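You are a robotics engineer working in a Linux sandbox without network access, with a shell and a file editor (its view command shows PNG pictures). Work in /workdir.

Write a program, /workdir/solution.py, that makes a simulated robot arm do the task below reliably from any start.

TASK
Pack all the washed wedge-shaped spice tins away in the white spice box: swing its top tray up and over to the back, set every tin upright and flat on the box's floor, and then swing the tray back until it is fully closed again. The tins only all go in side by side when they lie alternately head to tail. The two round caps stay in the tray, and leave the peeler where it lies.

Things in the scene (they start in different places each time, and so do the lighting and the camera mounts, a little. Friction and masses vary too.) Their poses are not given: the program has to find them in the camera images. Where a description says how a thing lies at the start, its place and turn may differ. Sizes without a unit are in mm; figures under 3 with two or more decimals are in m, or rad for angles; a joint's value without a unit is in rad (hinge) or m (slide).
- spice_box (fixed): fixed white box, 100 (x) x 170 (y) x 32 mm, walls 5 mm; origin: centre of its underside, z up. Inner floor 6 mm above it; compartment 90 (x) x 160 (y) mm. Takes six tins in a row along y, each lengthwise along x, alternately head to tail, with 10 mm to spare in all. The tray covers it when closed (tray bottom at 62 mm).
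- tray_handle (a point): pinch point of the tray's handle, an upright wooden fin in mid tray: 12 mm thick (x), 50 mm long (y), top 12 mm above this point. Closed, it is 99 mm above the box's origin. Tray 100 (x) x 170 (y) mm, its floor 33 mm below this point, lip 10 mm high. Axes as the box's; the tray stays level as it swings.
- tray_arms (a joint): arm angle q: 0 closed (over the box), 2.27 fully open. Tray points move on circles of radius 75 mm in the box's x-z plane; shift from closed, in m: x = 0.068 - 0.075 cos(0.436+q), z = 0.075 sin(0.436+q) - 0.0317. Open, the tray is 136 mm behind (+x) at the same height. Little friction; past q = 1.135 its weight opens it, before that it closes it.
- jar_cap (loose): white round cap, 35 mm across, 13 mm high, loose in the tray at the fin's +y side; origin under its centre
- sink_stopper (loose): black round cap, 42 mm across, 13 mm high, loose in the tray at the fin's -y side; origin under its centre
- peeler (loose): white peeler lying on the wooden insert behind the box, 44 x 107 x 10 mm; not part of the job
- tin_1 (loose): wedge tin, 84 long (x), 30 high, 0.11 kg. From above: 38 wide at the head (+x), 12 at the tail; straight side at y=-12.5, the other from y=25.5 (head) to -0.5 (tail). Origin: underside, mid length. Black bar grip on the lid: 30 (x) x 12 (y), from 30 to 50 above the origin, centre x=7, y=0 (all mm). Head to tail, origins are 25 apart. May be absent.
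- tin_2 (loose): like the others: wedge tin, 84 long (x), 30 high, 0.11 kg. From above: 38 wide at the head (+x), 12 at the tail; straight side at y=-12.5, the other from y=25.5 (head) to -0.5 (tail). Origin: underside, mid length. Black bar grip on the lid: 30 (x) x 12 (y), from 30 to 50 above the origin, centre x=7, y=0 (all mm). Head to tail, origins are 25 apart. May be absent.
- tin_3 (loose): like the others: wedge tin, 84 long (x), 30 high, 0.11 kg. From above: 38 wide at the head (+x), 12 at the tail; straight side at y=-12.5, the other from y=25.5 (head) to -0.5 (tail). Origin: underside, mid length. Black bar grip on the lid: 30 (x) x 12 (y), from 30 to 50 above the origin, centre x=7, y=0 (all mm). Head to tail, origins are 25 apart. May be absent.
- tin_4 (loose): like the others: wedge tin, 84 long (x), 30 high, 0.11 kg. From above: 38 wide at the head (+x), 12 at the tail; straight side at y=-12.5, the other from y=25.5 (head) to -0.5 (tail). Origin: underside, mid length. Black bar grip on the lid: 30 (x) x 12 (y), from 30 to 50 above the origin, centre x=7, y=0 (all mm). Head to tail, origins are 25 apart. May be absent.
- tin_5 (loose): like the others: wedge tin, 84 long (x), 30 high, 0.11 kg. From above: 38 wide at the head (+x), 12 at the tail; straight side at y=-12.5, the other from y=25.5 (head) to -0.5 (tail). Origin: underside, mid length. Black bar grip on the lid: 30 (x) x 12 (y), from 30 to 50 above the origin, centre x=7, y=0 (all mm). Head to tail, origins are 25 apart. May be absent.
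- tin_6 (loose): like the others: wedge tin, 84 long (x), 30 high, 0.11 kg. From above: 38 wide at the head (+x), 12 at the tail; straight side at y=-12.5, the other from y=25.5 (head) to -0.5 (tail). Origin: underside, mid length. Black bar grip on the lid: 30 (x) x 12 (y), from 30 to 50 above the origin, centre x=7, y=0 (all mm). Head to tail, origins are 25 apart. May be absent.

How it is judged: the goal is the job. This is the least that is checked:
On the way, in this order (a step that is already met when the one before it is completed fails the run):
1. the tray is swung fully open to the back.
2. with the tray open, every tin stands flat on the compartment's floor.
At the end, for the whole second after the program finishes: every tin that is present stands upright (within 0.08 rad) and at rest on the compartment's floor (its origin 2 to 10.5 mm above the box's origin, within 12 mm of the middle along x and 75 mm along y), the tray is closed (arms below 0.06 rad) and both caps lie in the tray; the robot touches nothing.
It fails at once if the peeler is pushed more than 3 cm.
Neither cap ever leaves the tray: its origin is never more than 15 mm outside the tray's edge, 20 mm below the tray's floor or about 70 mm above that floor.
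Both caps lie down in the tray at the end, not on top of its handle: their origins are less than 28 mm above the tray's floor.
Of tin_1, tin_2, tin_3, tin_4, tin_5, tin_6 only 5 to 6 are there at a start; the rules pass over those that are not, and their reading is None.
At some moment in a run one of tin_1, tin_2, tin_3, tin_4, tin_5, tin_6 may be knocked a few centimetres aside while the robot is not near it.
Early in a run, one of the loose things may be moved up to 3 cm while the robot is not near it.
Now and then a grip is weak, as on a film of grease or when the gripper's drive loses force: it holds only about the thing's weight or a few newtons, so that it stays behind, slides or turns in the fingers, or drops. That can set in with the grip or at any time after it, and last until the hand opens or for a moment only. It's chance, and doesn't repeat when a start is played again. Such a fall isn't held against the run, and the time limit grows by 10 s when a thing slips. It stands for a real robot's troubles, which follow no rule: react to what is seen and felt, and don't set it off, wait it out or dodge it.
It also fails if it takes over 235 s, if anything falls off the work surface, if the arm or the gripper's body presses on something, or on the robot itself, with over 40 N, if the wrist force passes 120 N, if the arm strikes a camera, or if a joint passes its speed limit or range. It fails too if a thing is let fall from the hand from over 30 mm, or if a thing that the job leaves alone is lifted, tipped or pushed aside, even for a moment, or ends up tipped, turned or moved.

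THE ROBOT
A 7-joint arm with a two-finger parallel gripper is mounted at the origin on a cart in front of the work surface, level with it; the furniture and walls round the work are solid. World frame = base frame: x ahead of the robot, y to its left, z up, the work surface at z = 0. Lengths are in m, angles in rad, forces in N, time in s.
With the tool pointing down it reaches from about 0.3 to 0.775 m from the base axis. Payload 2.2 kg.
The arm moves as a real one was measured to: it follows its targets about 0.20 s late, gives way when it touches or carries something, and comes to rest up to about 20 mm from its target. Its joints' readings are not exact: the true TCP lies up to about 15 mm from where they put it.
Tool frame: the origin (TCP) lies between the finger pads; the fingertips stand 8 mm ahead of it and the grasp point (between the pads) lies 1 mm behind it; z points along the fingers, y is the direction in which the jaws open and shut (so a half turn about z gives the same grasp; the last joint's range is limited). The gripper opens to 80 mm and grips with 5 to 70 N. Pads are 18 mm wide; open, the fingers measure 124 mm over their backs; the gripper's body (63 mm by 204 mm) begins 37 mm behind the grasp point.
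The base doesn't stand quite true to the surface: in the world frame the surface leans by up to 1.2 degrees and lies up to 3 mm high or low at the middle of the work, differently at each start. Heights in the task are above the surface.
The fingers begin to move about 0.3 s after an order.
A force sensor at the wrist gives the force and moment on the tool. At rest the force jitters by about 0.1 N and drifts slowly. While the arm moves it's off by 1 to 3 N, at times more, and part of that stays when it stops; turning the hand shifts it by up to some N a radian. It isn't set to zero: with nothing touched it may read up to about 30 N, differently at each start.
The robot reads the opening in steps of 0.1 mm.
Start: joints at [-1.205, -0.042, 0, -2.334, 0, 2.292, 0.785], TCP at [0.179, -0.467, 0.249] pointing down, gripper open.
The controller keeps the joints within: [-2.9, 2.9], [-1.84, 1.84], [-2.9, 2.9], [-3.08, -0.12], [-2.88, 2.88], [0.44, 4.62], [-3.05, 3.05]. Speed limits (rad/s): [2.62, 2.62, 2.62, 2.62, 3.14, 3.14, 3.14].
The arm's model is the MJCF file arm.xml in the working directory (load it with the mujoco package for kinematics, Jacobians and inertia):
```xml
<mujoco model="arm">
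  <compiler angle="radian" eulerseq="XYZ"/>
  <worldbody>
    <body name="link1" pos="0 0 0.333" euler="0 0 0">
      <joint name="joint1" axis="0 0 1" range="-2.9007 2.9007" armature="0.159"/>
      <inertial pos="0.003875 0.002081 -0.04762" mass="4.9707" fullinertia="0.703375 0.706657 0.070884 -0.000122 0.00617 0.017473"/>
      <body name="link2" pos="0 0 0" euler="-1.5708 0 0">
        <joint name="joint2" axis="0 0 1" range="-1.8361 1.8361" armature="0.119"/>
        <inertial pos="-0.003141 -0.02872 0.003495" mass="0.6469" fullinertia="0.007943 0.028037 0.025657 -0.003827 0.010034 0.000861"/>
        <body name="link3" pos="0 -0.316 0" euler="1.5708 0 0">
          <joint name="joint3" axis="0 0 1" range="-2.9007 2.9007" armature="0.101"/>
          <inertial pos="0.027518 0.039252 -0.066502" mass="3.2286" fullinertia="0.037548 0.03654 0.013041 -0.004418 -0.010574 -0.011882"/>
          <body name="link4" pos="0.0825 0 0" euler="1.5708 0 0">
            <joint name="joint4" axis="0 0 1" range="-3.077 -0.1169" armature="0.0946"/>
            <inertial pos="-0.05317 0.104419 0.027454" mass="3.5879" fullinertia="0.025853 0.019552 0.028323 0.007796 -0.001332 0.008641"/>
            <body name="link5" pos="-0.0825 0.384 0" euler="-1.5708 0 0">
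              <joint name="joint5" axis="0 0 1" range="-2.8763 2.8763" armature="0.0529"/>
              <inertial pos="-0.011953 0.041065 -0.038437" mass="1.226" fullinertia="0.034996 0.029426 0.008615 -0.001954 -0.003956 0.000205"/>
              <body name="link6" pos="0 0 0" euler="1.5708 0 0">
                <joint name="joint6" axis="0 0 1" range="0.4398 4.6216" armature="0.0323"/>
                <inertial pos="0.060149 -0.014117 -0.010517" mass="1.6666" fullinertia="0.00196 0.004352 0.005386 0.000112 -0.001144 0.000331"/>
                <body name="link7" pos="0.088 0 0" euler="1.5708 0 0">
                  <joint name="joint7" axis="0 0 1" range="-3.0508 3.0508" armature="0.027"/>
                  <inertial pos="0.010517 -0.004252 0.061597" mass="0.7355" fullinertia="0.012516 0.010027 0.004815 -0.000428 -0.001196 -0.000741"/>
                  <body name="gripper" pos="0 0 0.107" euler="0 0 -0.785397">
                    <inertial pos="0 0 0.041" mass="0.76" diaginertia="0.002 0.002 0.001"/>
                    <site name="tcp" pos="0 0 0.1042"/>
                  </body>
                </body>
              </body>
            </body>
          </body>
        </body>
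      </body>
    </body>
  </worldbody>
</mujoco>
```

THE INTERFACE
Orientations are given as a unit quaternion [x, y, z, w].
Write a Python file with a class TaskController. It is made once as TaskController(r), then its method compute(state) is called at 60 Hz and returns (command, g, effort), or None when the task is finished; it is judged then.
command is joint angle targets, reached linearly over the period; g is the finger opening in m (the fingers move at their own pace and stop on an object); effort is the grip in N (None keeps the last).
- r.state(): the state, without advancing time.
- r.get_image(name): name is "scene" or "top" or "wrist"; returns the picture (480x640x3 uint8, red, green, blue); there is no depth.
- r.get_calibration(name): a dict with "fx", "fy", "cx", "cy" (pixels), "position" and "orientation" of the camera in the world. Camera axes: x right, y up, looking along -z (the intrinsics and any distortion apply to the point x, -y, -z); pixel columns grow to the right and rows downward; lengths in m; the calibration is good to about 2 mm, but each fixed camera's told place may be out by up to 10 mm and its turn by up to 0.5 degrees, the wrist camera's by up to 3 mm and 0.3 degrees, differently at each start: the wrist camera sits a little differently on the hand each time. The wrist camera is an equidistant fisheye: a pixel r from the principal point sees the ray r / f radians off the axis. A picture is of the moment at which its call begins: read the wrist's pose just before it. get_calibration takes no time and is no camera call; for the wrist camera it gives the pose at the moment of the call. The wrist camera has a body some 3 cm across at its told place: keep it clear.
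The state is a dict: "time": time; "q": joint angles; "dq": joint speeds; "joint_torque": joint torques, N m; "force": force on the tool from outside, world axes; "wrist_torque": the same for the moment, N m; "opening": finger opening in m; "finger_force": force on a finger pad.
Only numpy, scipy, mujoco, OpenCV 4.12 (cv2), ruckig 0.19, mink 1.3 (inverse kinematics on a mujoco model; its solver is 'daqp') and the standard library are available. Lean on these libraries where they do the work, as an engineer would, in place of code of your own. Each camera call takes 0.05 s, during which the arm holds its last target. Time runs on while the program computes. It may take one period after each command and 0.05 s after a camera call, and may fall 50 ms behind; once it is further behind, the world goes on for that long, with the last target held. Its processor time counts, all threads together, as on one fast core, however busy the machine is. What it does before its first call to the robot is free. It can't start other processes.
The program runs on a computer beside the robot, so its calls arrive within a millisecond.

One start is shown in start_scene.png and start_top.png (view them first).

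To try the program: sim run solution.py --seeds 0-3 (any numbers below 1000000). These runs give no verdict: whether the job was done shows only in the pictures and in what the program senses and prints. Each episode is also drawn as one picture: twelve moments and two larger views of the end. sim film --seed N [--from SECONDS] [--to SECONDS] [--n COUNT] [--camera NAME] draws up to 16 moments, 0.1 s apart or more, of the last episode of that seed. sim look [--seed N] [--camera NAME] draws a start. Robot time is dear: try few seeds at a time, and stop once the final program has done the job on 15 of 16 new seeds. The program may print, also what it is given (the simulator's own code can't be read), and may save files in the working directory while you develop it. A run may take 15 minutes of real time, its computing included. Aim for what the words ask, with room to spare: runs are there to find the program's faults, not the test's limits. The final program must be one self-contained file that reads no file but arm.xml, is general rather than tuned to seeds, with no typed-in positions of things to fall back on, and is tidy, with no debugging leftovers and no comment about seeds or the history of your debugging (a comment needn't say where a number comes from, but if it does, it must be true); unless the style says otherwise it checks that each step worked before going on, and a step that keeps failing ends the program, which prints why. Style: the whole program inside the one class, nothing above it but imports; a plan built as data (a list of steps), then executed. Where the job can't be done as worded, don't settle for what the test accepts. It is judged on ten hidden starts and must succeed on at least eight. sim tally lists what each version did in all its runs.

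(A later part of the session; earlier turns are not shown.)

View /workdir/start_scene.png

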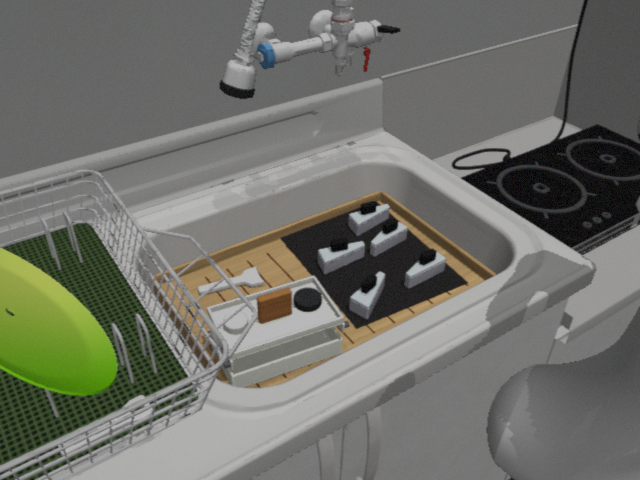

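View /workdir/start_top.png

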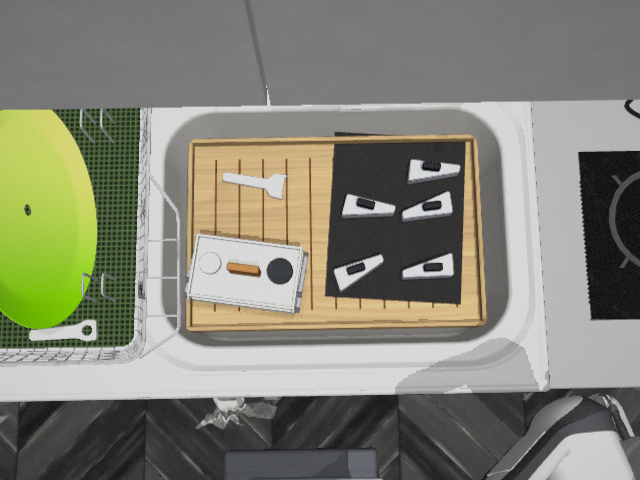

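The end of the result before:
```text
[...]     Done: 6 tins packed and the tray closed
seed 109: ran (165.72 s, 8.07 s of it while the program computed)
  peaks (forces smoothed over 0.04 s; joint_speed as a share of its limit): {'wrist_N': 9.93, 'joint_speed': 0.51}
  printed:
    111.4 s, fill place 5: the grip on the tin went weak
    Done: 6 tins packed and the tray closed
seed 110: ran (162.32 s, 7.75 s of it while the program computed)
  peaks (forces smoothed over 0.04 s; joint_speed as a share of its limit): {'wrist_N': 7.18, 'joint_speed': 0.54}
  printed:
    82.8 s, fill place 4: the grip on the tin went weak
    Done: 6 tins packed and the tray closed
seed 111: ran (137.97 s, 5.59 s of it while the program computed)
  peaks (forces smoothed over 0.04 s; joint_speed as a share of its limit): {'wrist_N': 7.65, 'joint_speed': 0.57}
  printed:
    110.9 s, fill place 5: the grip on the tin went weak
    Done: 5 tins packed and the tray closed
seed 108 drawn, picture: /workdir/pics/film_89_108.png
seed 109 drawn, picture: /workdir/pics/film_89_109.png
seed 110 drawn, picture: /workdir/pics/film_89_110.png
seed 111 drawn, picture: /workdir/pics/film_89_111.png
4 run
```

```bash
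cd /workdir; sim run solution.py --seeds 112-115 | cut -c1-200; cat > ends.py <<'EOF'
import cv2,sys,glob,os,numpy as np
rows=[]
for s in sys.argv[1:]:
    im=cv2.imread(max(glob.glob(f'pics/film_*_{s}.png'),key=os.path.getmtime))
    a=cv2.resize(im[0:225,0:300][40:200,60:273],(600,450)); b=cv2.resize(im[450:675,600:900][40:200,60:273],(600,450))
    r=np.hstack([a,b,im[675:1125]]); cv2.putText(r,s,(10,440),0,1.5,(0,255,255),3); rows.append(cv2.resize(r,None,fx=.8,fy=.8,interpolation=cv2.INTER_AREA))
cv2.imwrite('a.png',np.vstack(rows))
EOF
python ends.py 108 109 110 111
```

View /workdir/a.png

```text
seed 112: ran (108.52 s, 5.44 s of it while the program computed)
  peaks (forces smoothed over 0.04 s; joint_speed as a share of its limit): {'wrist_N': 7.49, 'joint_speed': 0.58}
  printed:
    Done: 5 tins packed and the tray closed
seed 113: ran (106.87 s, 6.03 s of it while the program computed)
  peaks (forces smoothed over 0.04 s; joint_speed as a share of its limit): {'wrist_N': 7.71, 'joint_speed': 0.57}
  printed:
    Done: 5 tins packed and the tray closed
seed 114: ran (141.34 s, 6.97 s of it while the program computed)
  peaks (forces smoothed over 0.04 s; joint_speed as a share of its limit): {'wrist_N': 7.21, 'joint_speed': 0.52}
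  printed:
    114.9 s, fill place 5: the tin cannot be brought into the open
    Done: 5 tins packed and the tray closed
seed 115: ran (133.87 s, 7.48 s of it while the program computed)
  peaks (forces smoothed over 0.04 s; joint_speed as a share of its limit): {'wrist_N': 6.44, 'joint_speed': 0.56}
  printed:
    81.6 s, fill place 4: the grip on the tin went weak
    Done: 5 tins packed and the tray closed
seed 112 drawn, picture: /workdir/pics/film_93_112.png
seed 113 drawn, picture: /workdir/pics/film_93_113.png
seed 114 drawn, picture: /workdir/pics/film_93_114.png
seed 115 drawn, picture: /workdir/pics/film_93_115.png
4 run
```

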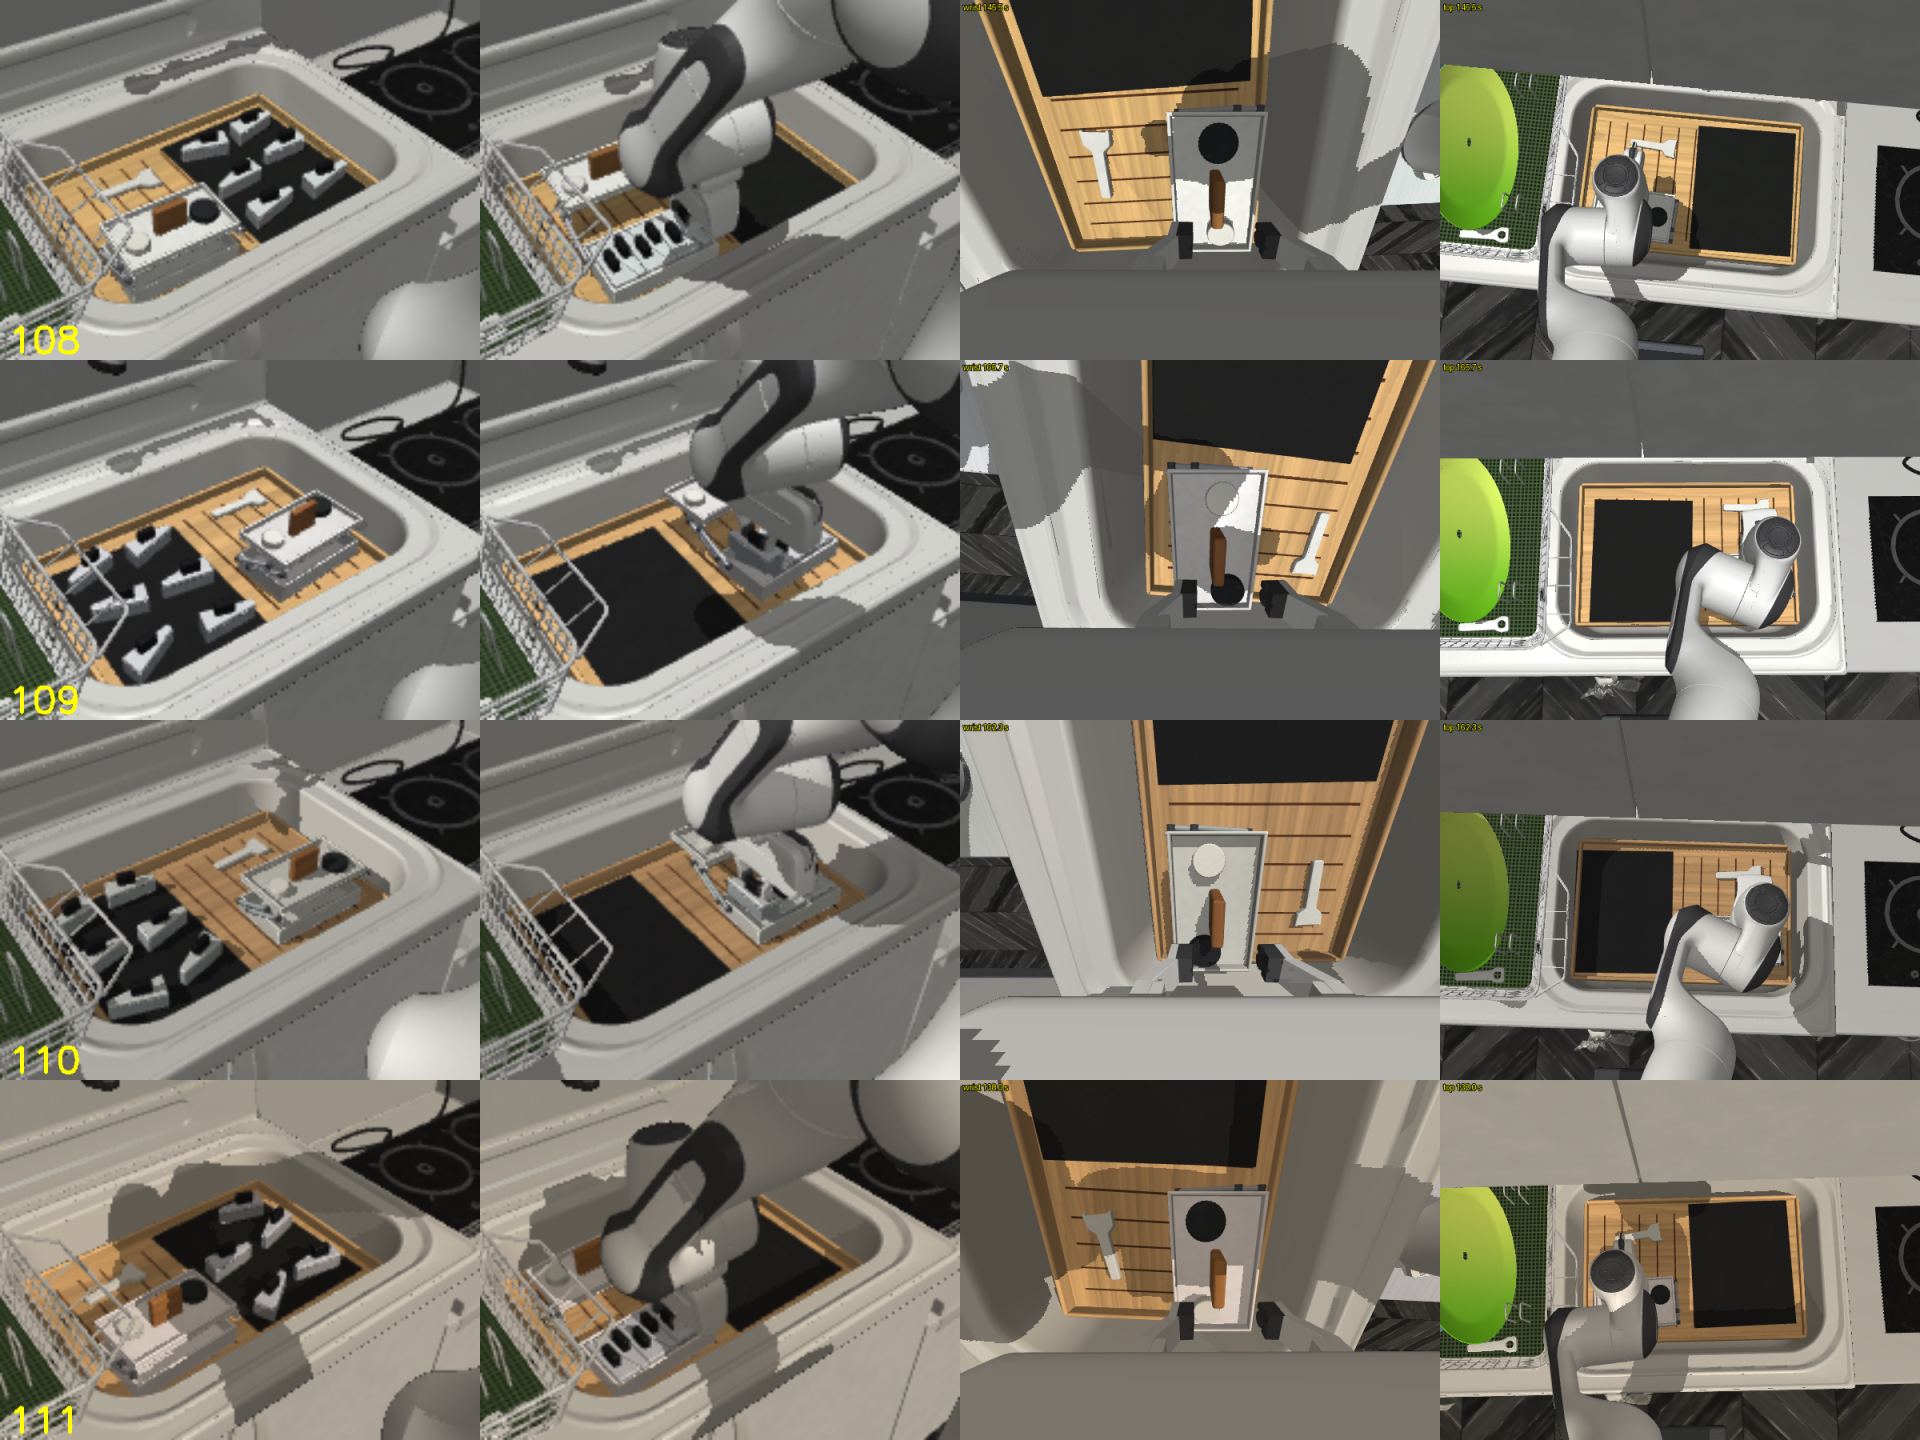

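```bash
cd /workdir; md5sum solution.py; python ends.py 112 113 114 115; python - <<'EOF'
import cv2,numpy as np
im=cv2.imread('pics/film_89_111.png')[800:1010,230:420].astype(np.float32)
cv2.imwrite('b.png',cv2.resize(np.uint8(np.clip((im-130)*2.8,0,255)),None,fx=4,fy=4,interpolation=cv2.INTER_CUBIC))
EOF
sim film --seed 114 --from 80 --to 125 --n 16 --camera top
```

View /workdir/a.png

View /workdir/b.png

```text
61e2e6bc037a375c3ed7998692e301ab  solution.py
picture: /workdir/pics/part_6_114.png
```

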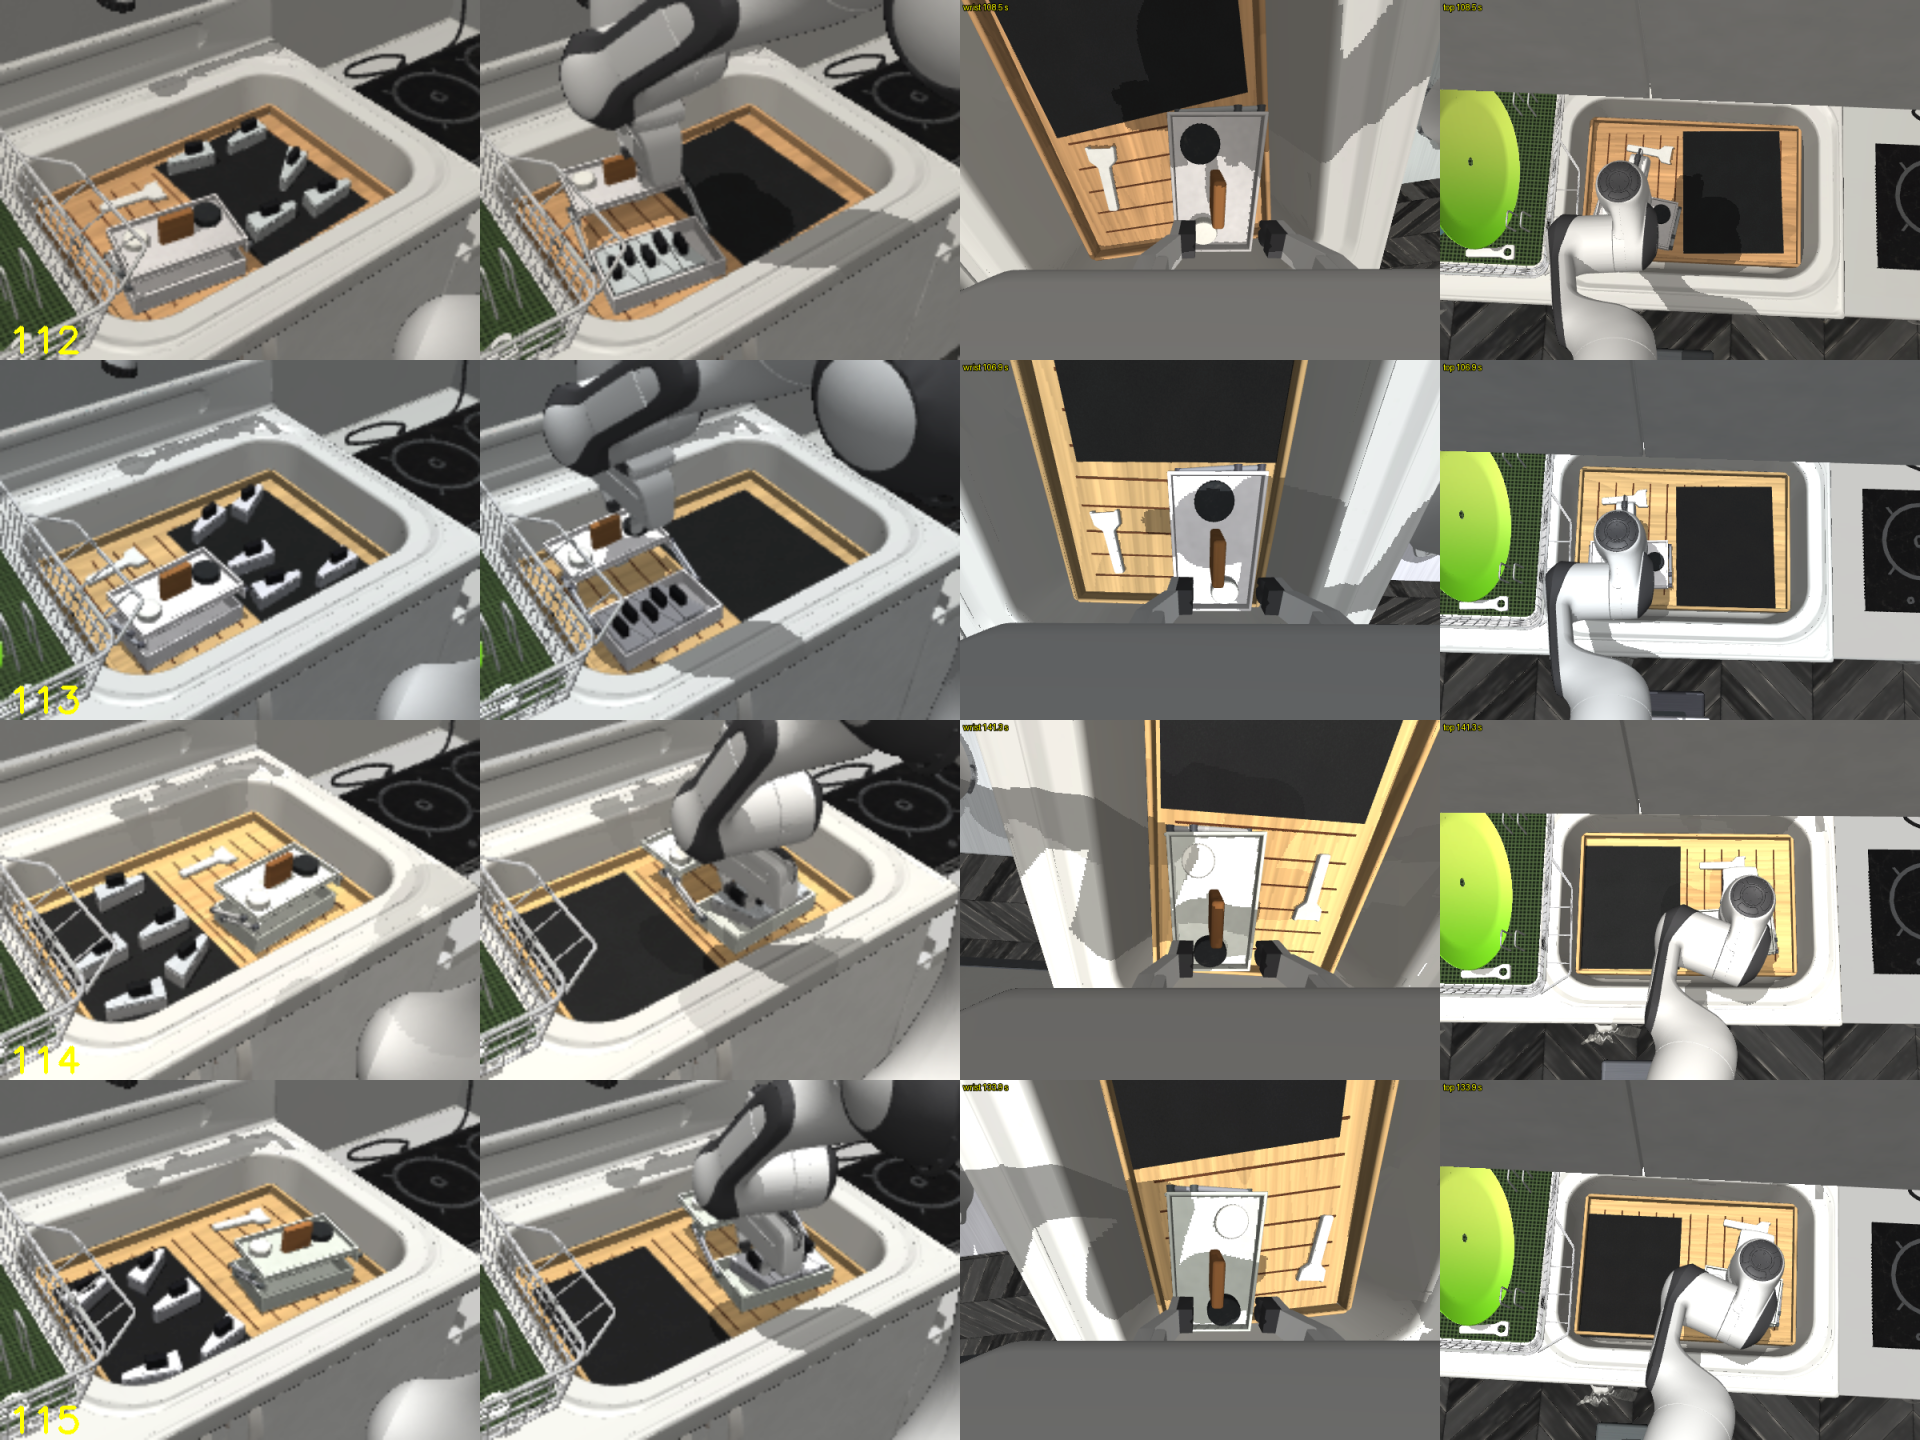

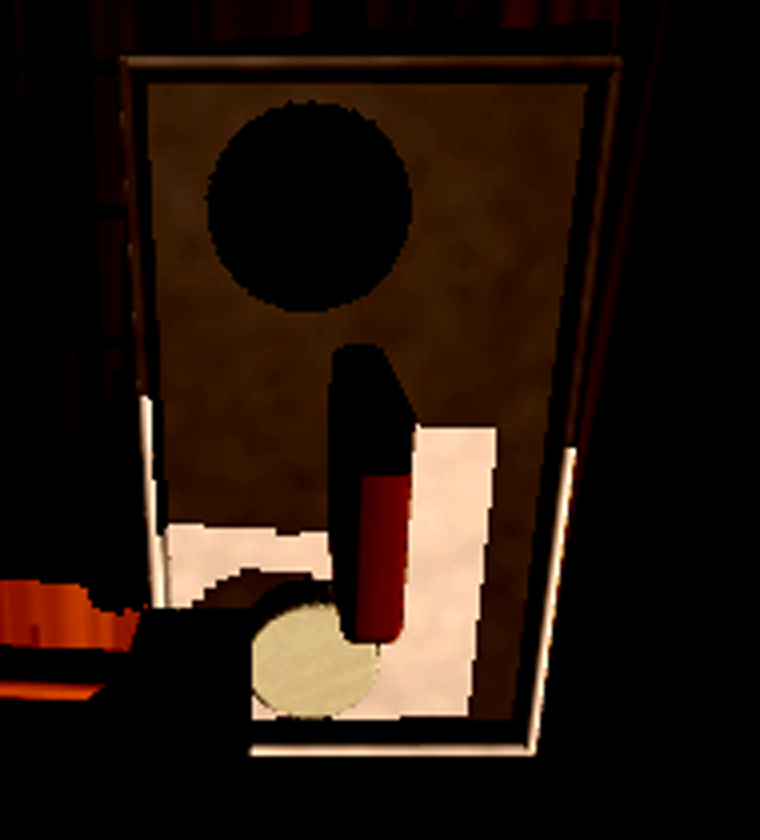

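View /workdir/pics/part_6_114.png

```bash
cd /workdir; sim run solution.py --seeds 116-119 | cut -c1-200
```

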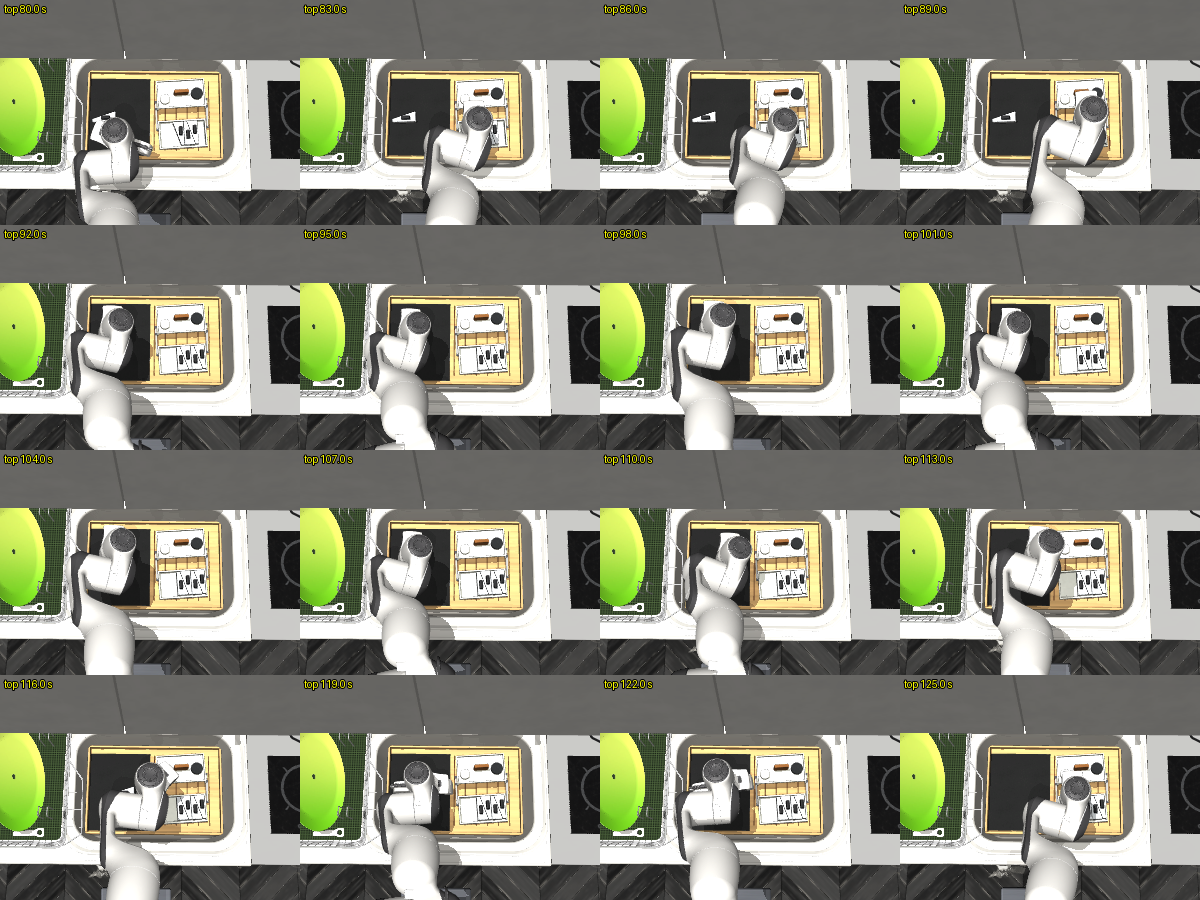

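```text
seed 116: ran (112.37 s, 5.67 s of it while the program computed)
  peaks (forces smoothed over 0.04 s; joint_speed as a share of its limit): {'wrist_N': 8.52, 'joint_speed': 0.55}
  printed:
    Done: 5 tins packed and the tray closed
seed 117: ran (148.4 s, 9.75 s of it while the program computed)
  peaks (forces smoothed over 0.04 s; joint_speed as a share of its limit): {'wrist_N': 7.88, 'joint_speed': 0.59}
  printed:
    56.2 s, fill place 3: the hand met something above the tin
    97.5 s, fill place 5: the hand met something above the tin
    Done: 6 tins packed and the tray closed
seed 118: ran (176.84 s, 21.57 s of it while the program computed)
  peaks (forces smoothed over 0.04 s; joint_speed as a share of its limit): {'wrist_N': 8.69, 'joint_speed': 0.53}
  printed:
    27.1 s, fill place 1: the grip on the tin went weak
    98.8 s, fill place 4: the grip on the tin went weak
    147.2 s, fill place 6: a tin is missing
    153.8 s, fill place 6: a tin is missing
    160.5 s, fill place 6: a tin is missing
    168.3 s, fill place 6: a tin is missing
    175.1 s, fill place 6: a tin is missing
    Stopped: could not fill place 6 in 5 attempts: a tin is missing
seed 119: ran (141.77 s, 8.21 s of it while the program computed)
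  peaks (forces smoothed over 0.04 s; joint_speed as a share of its limit): {'wrist_N': 7.31, 'joint_speed': 0.55}
  printed:
    Done: 6 tins packed and the tray closed
seed 116 drawn, picture: /workdir/pics/film_97_116.png
seed 117 drawn, picture: /workdir/pics/film_97_117.png
seed 118 drawn, picture: /workdir/pics/film_97_118.png
seed 119 drawn, picture: /workdir/pics/film_97_119.png
4 run
```

View /workdir/pics/film_97_118.png

View /workdir/pics/film_97_117.png

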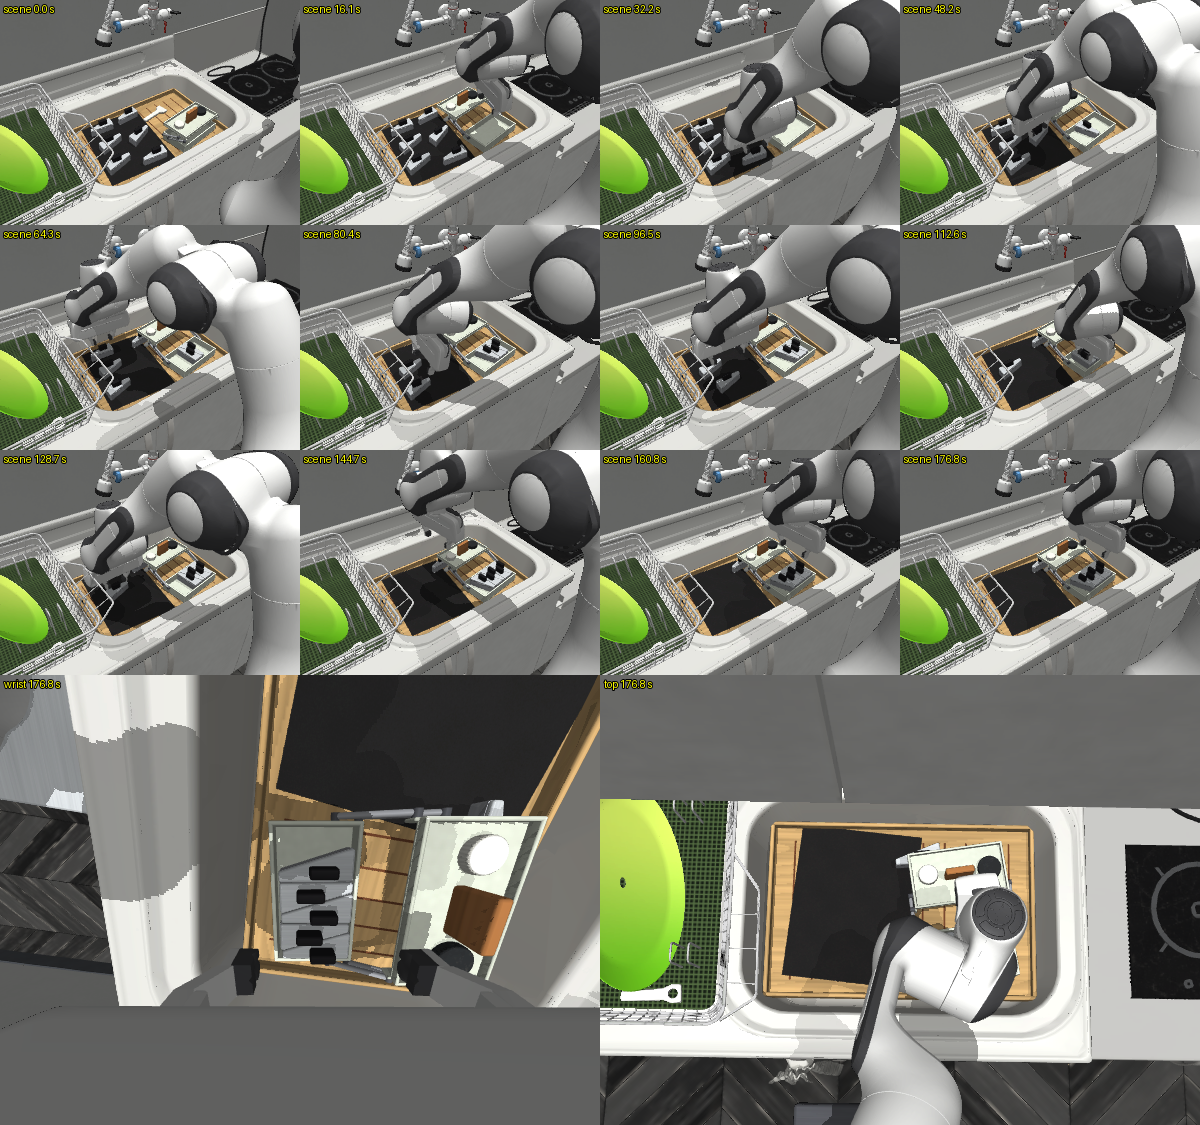

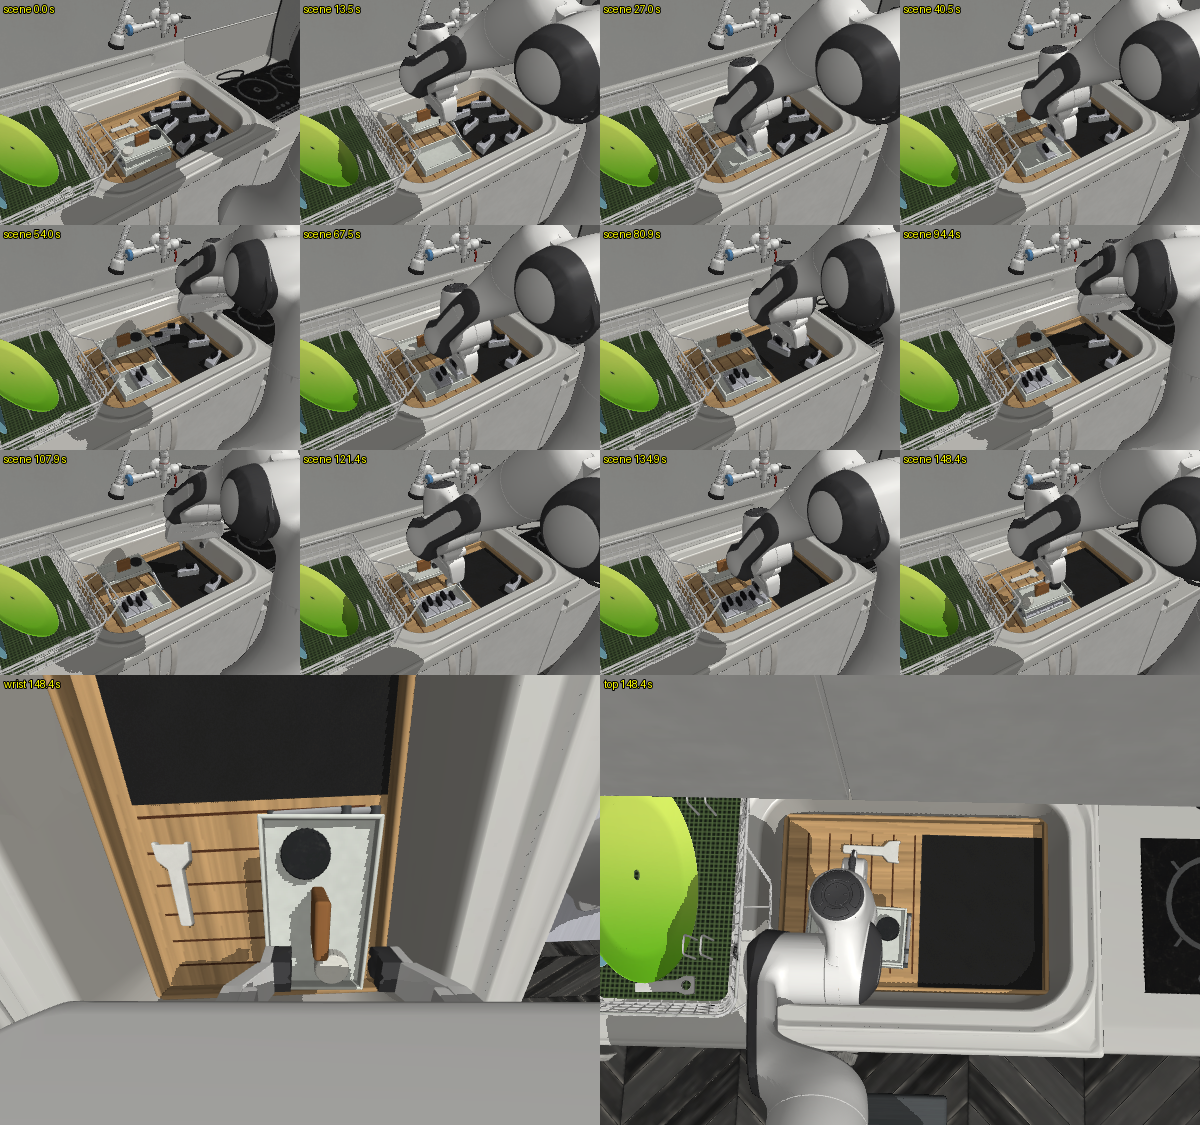

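```bash
cd /workdir; sim film --seed 118 --from 0 --to 60 --n 16 --camera top
```

View /workdir/pics/part_7_118.png

```text
picture: /workdir/pics/part_7_118.png
```

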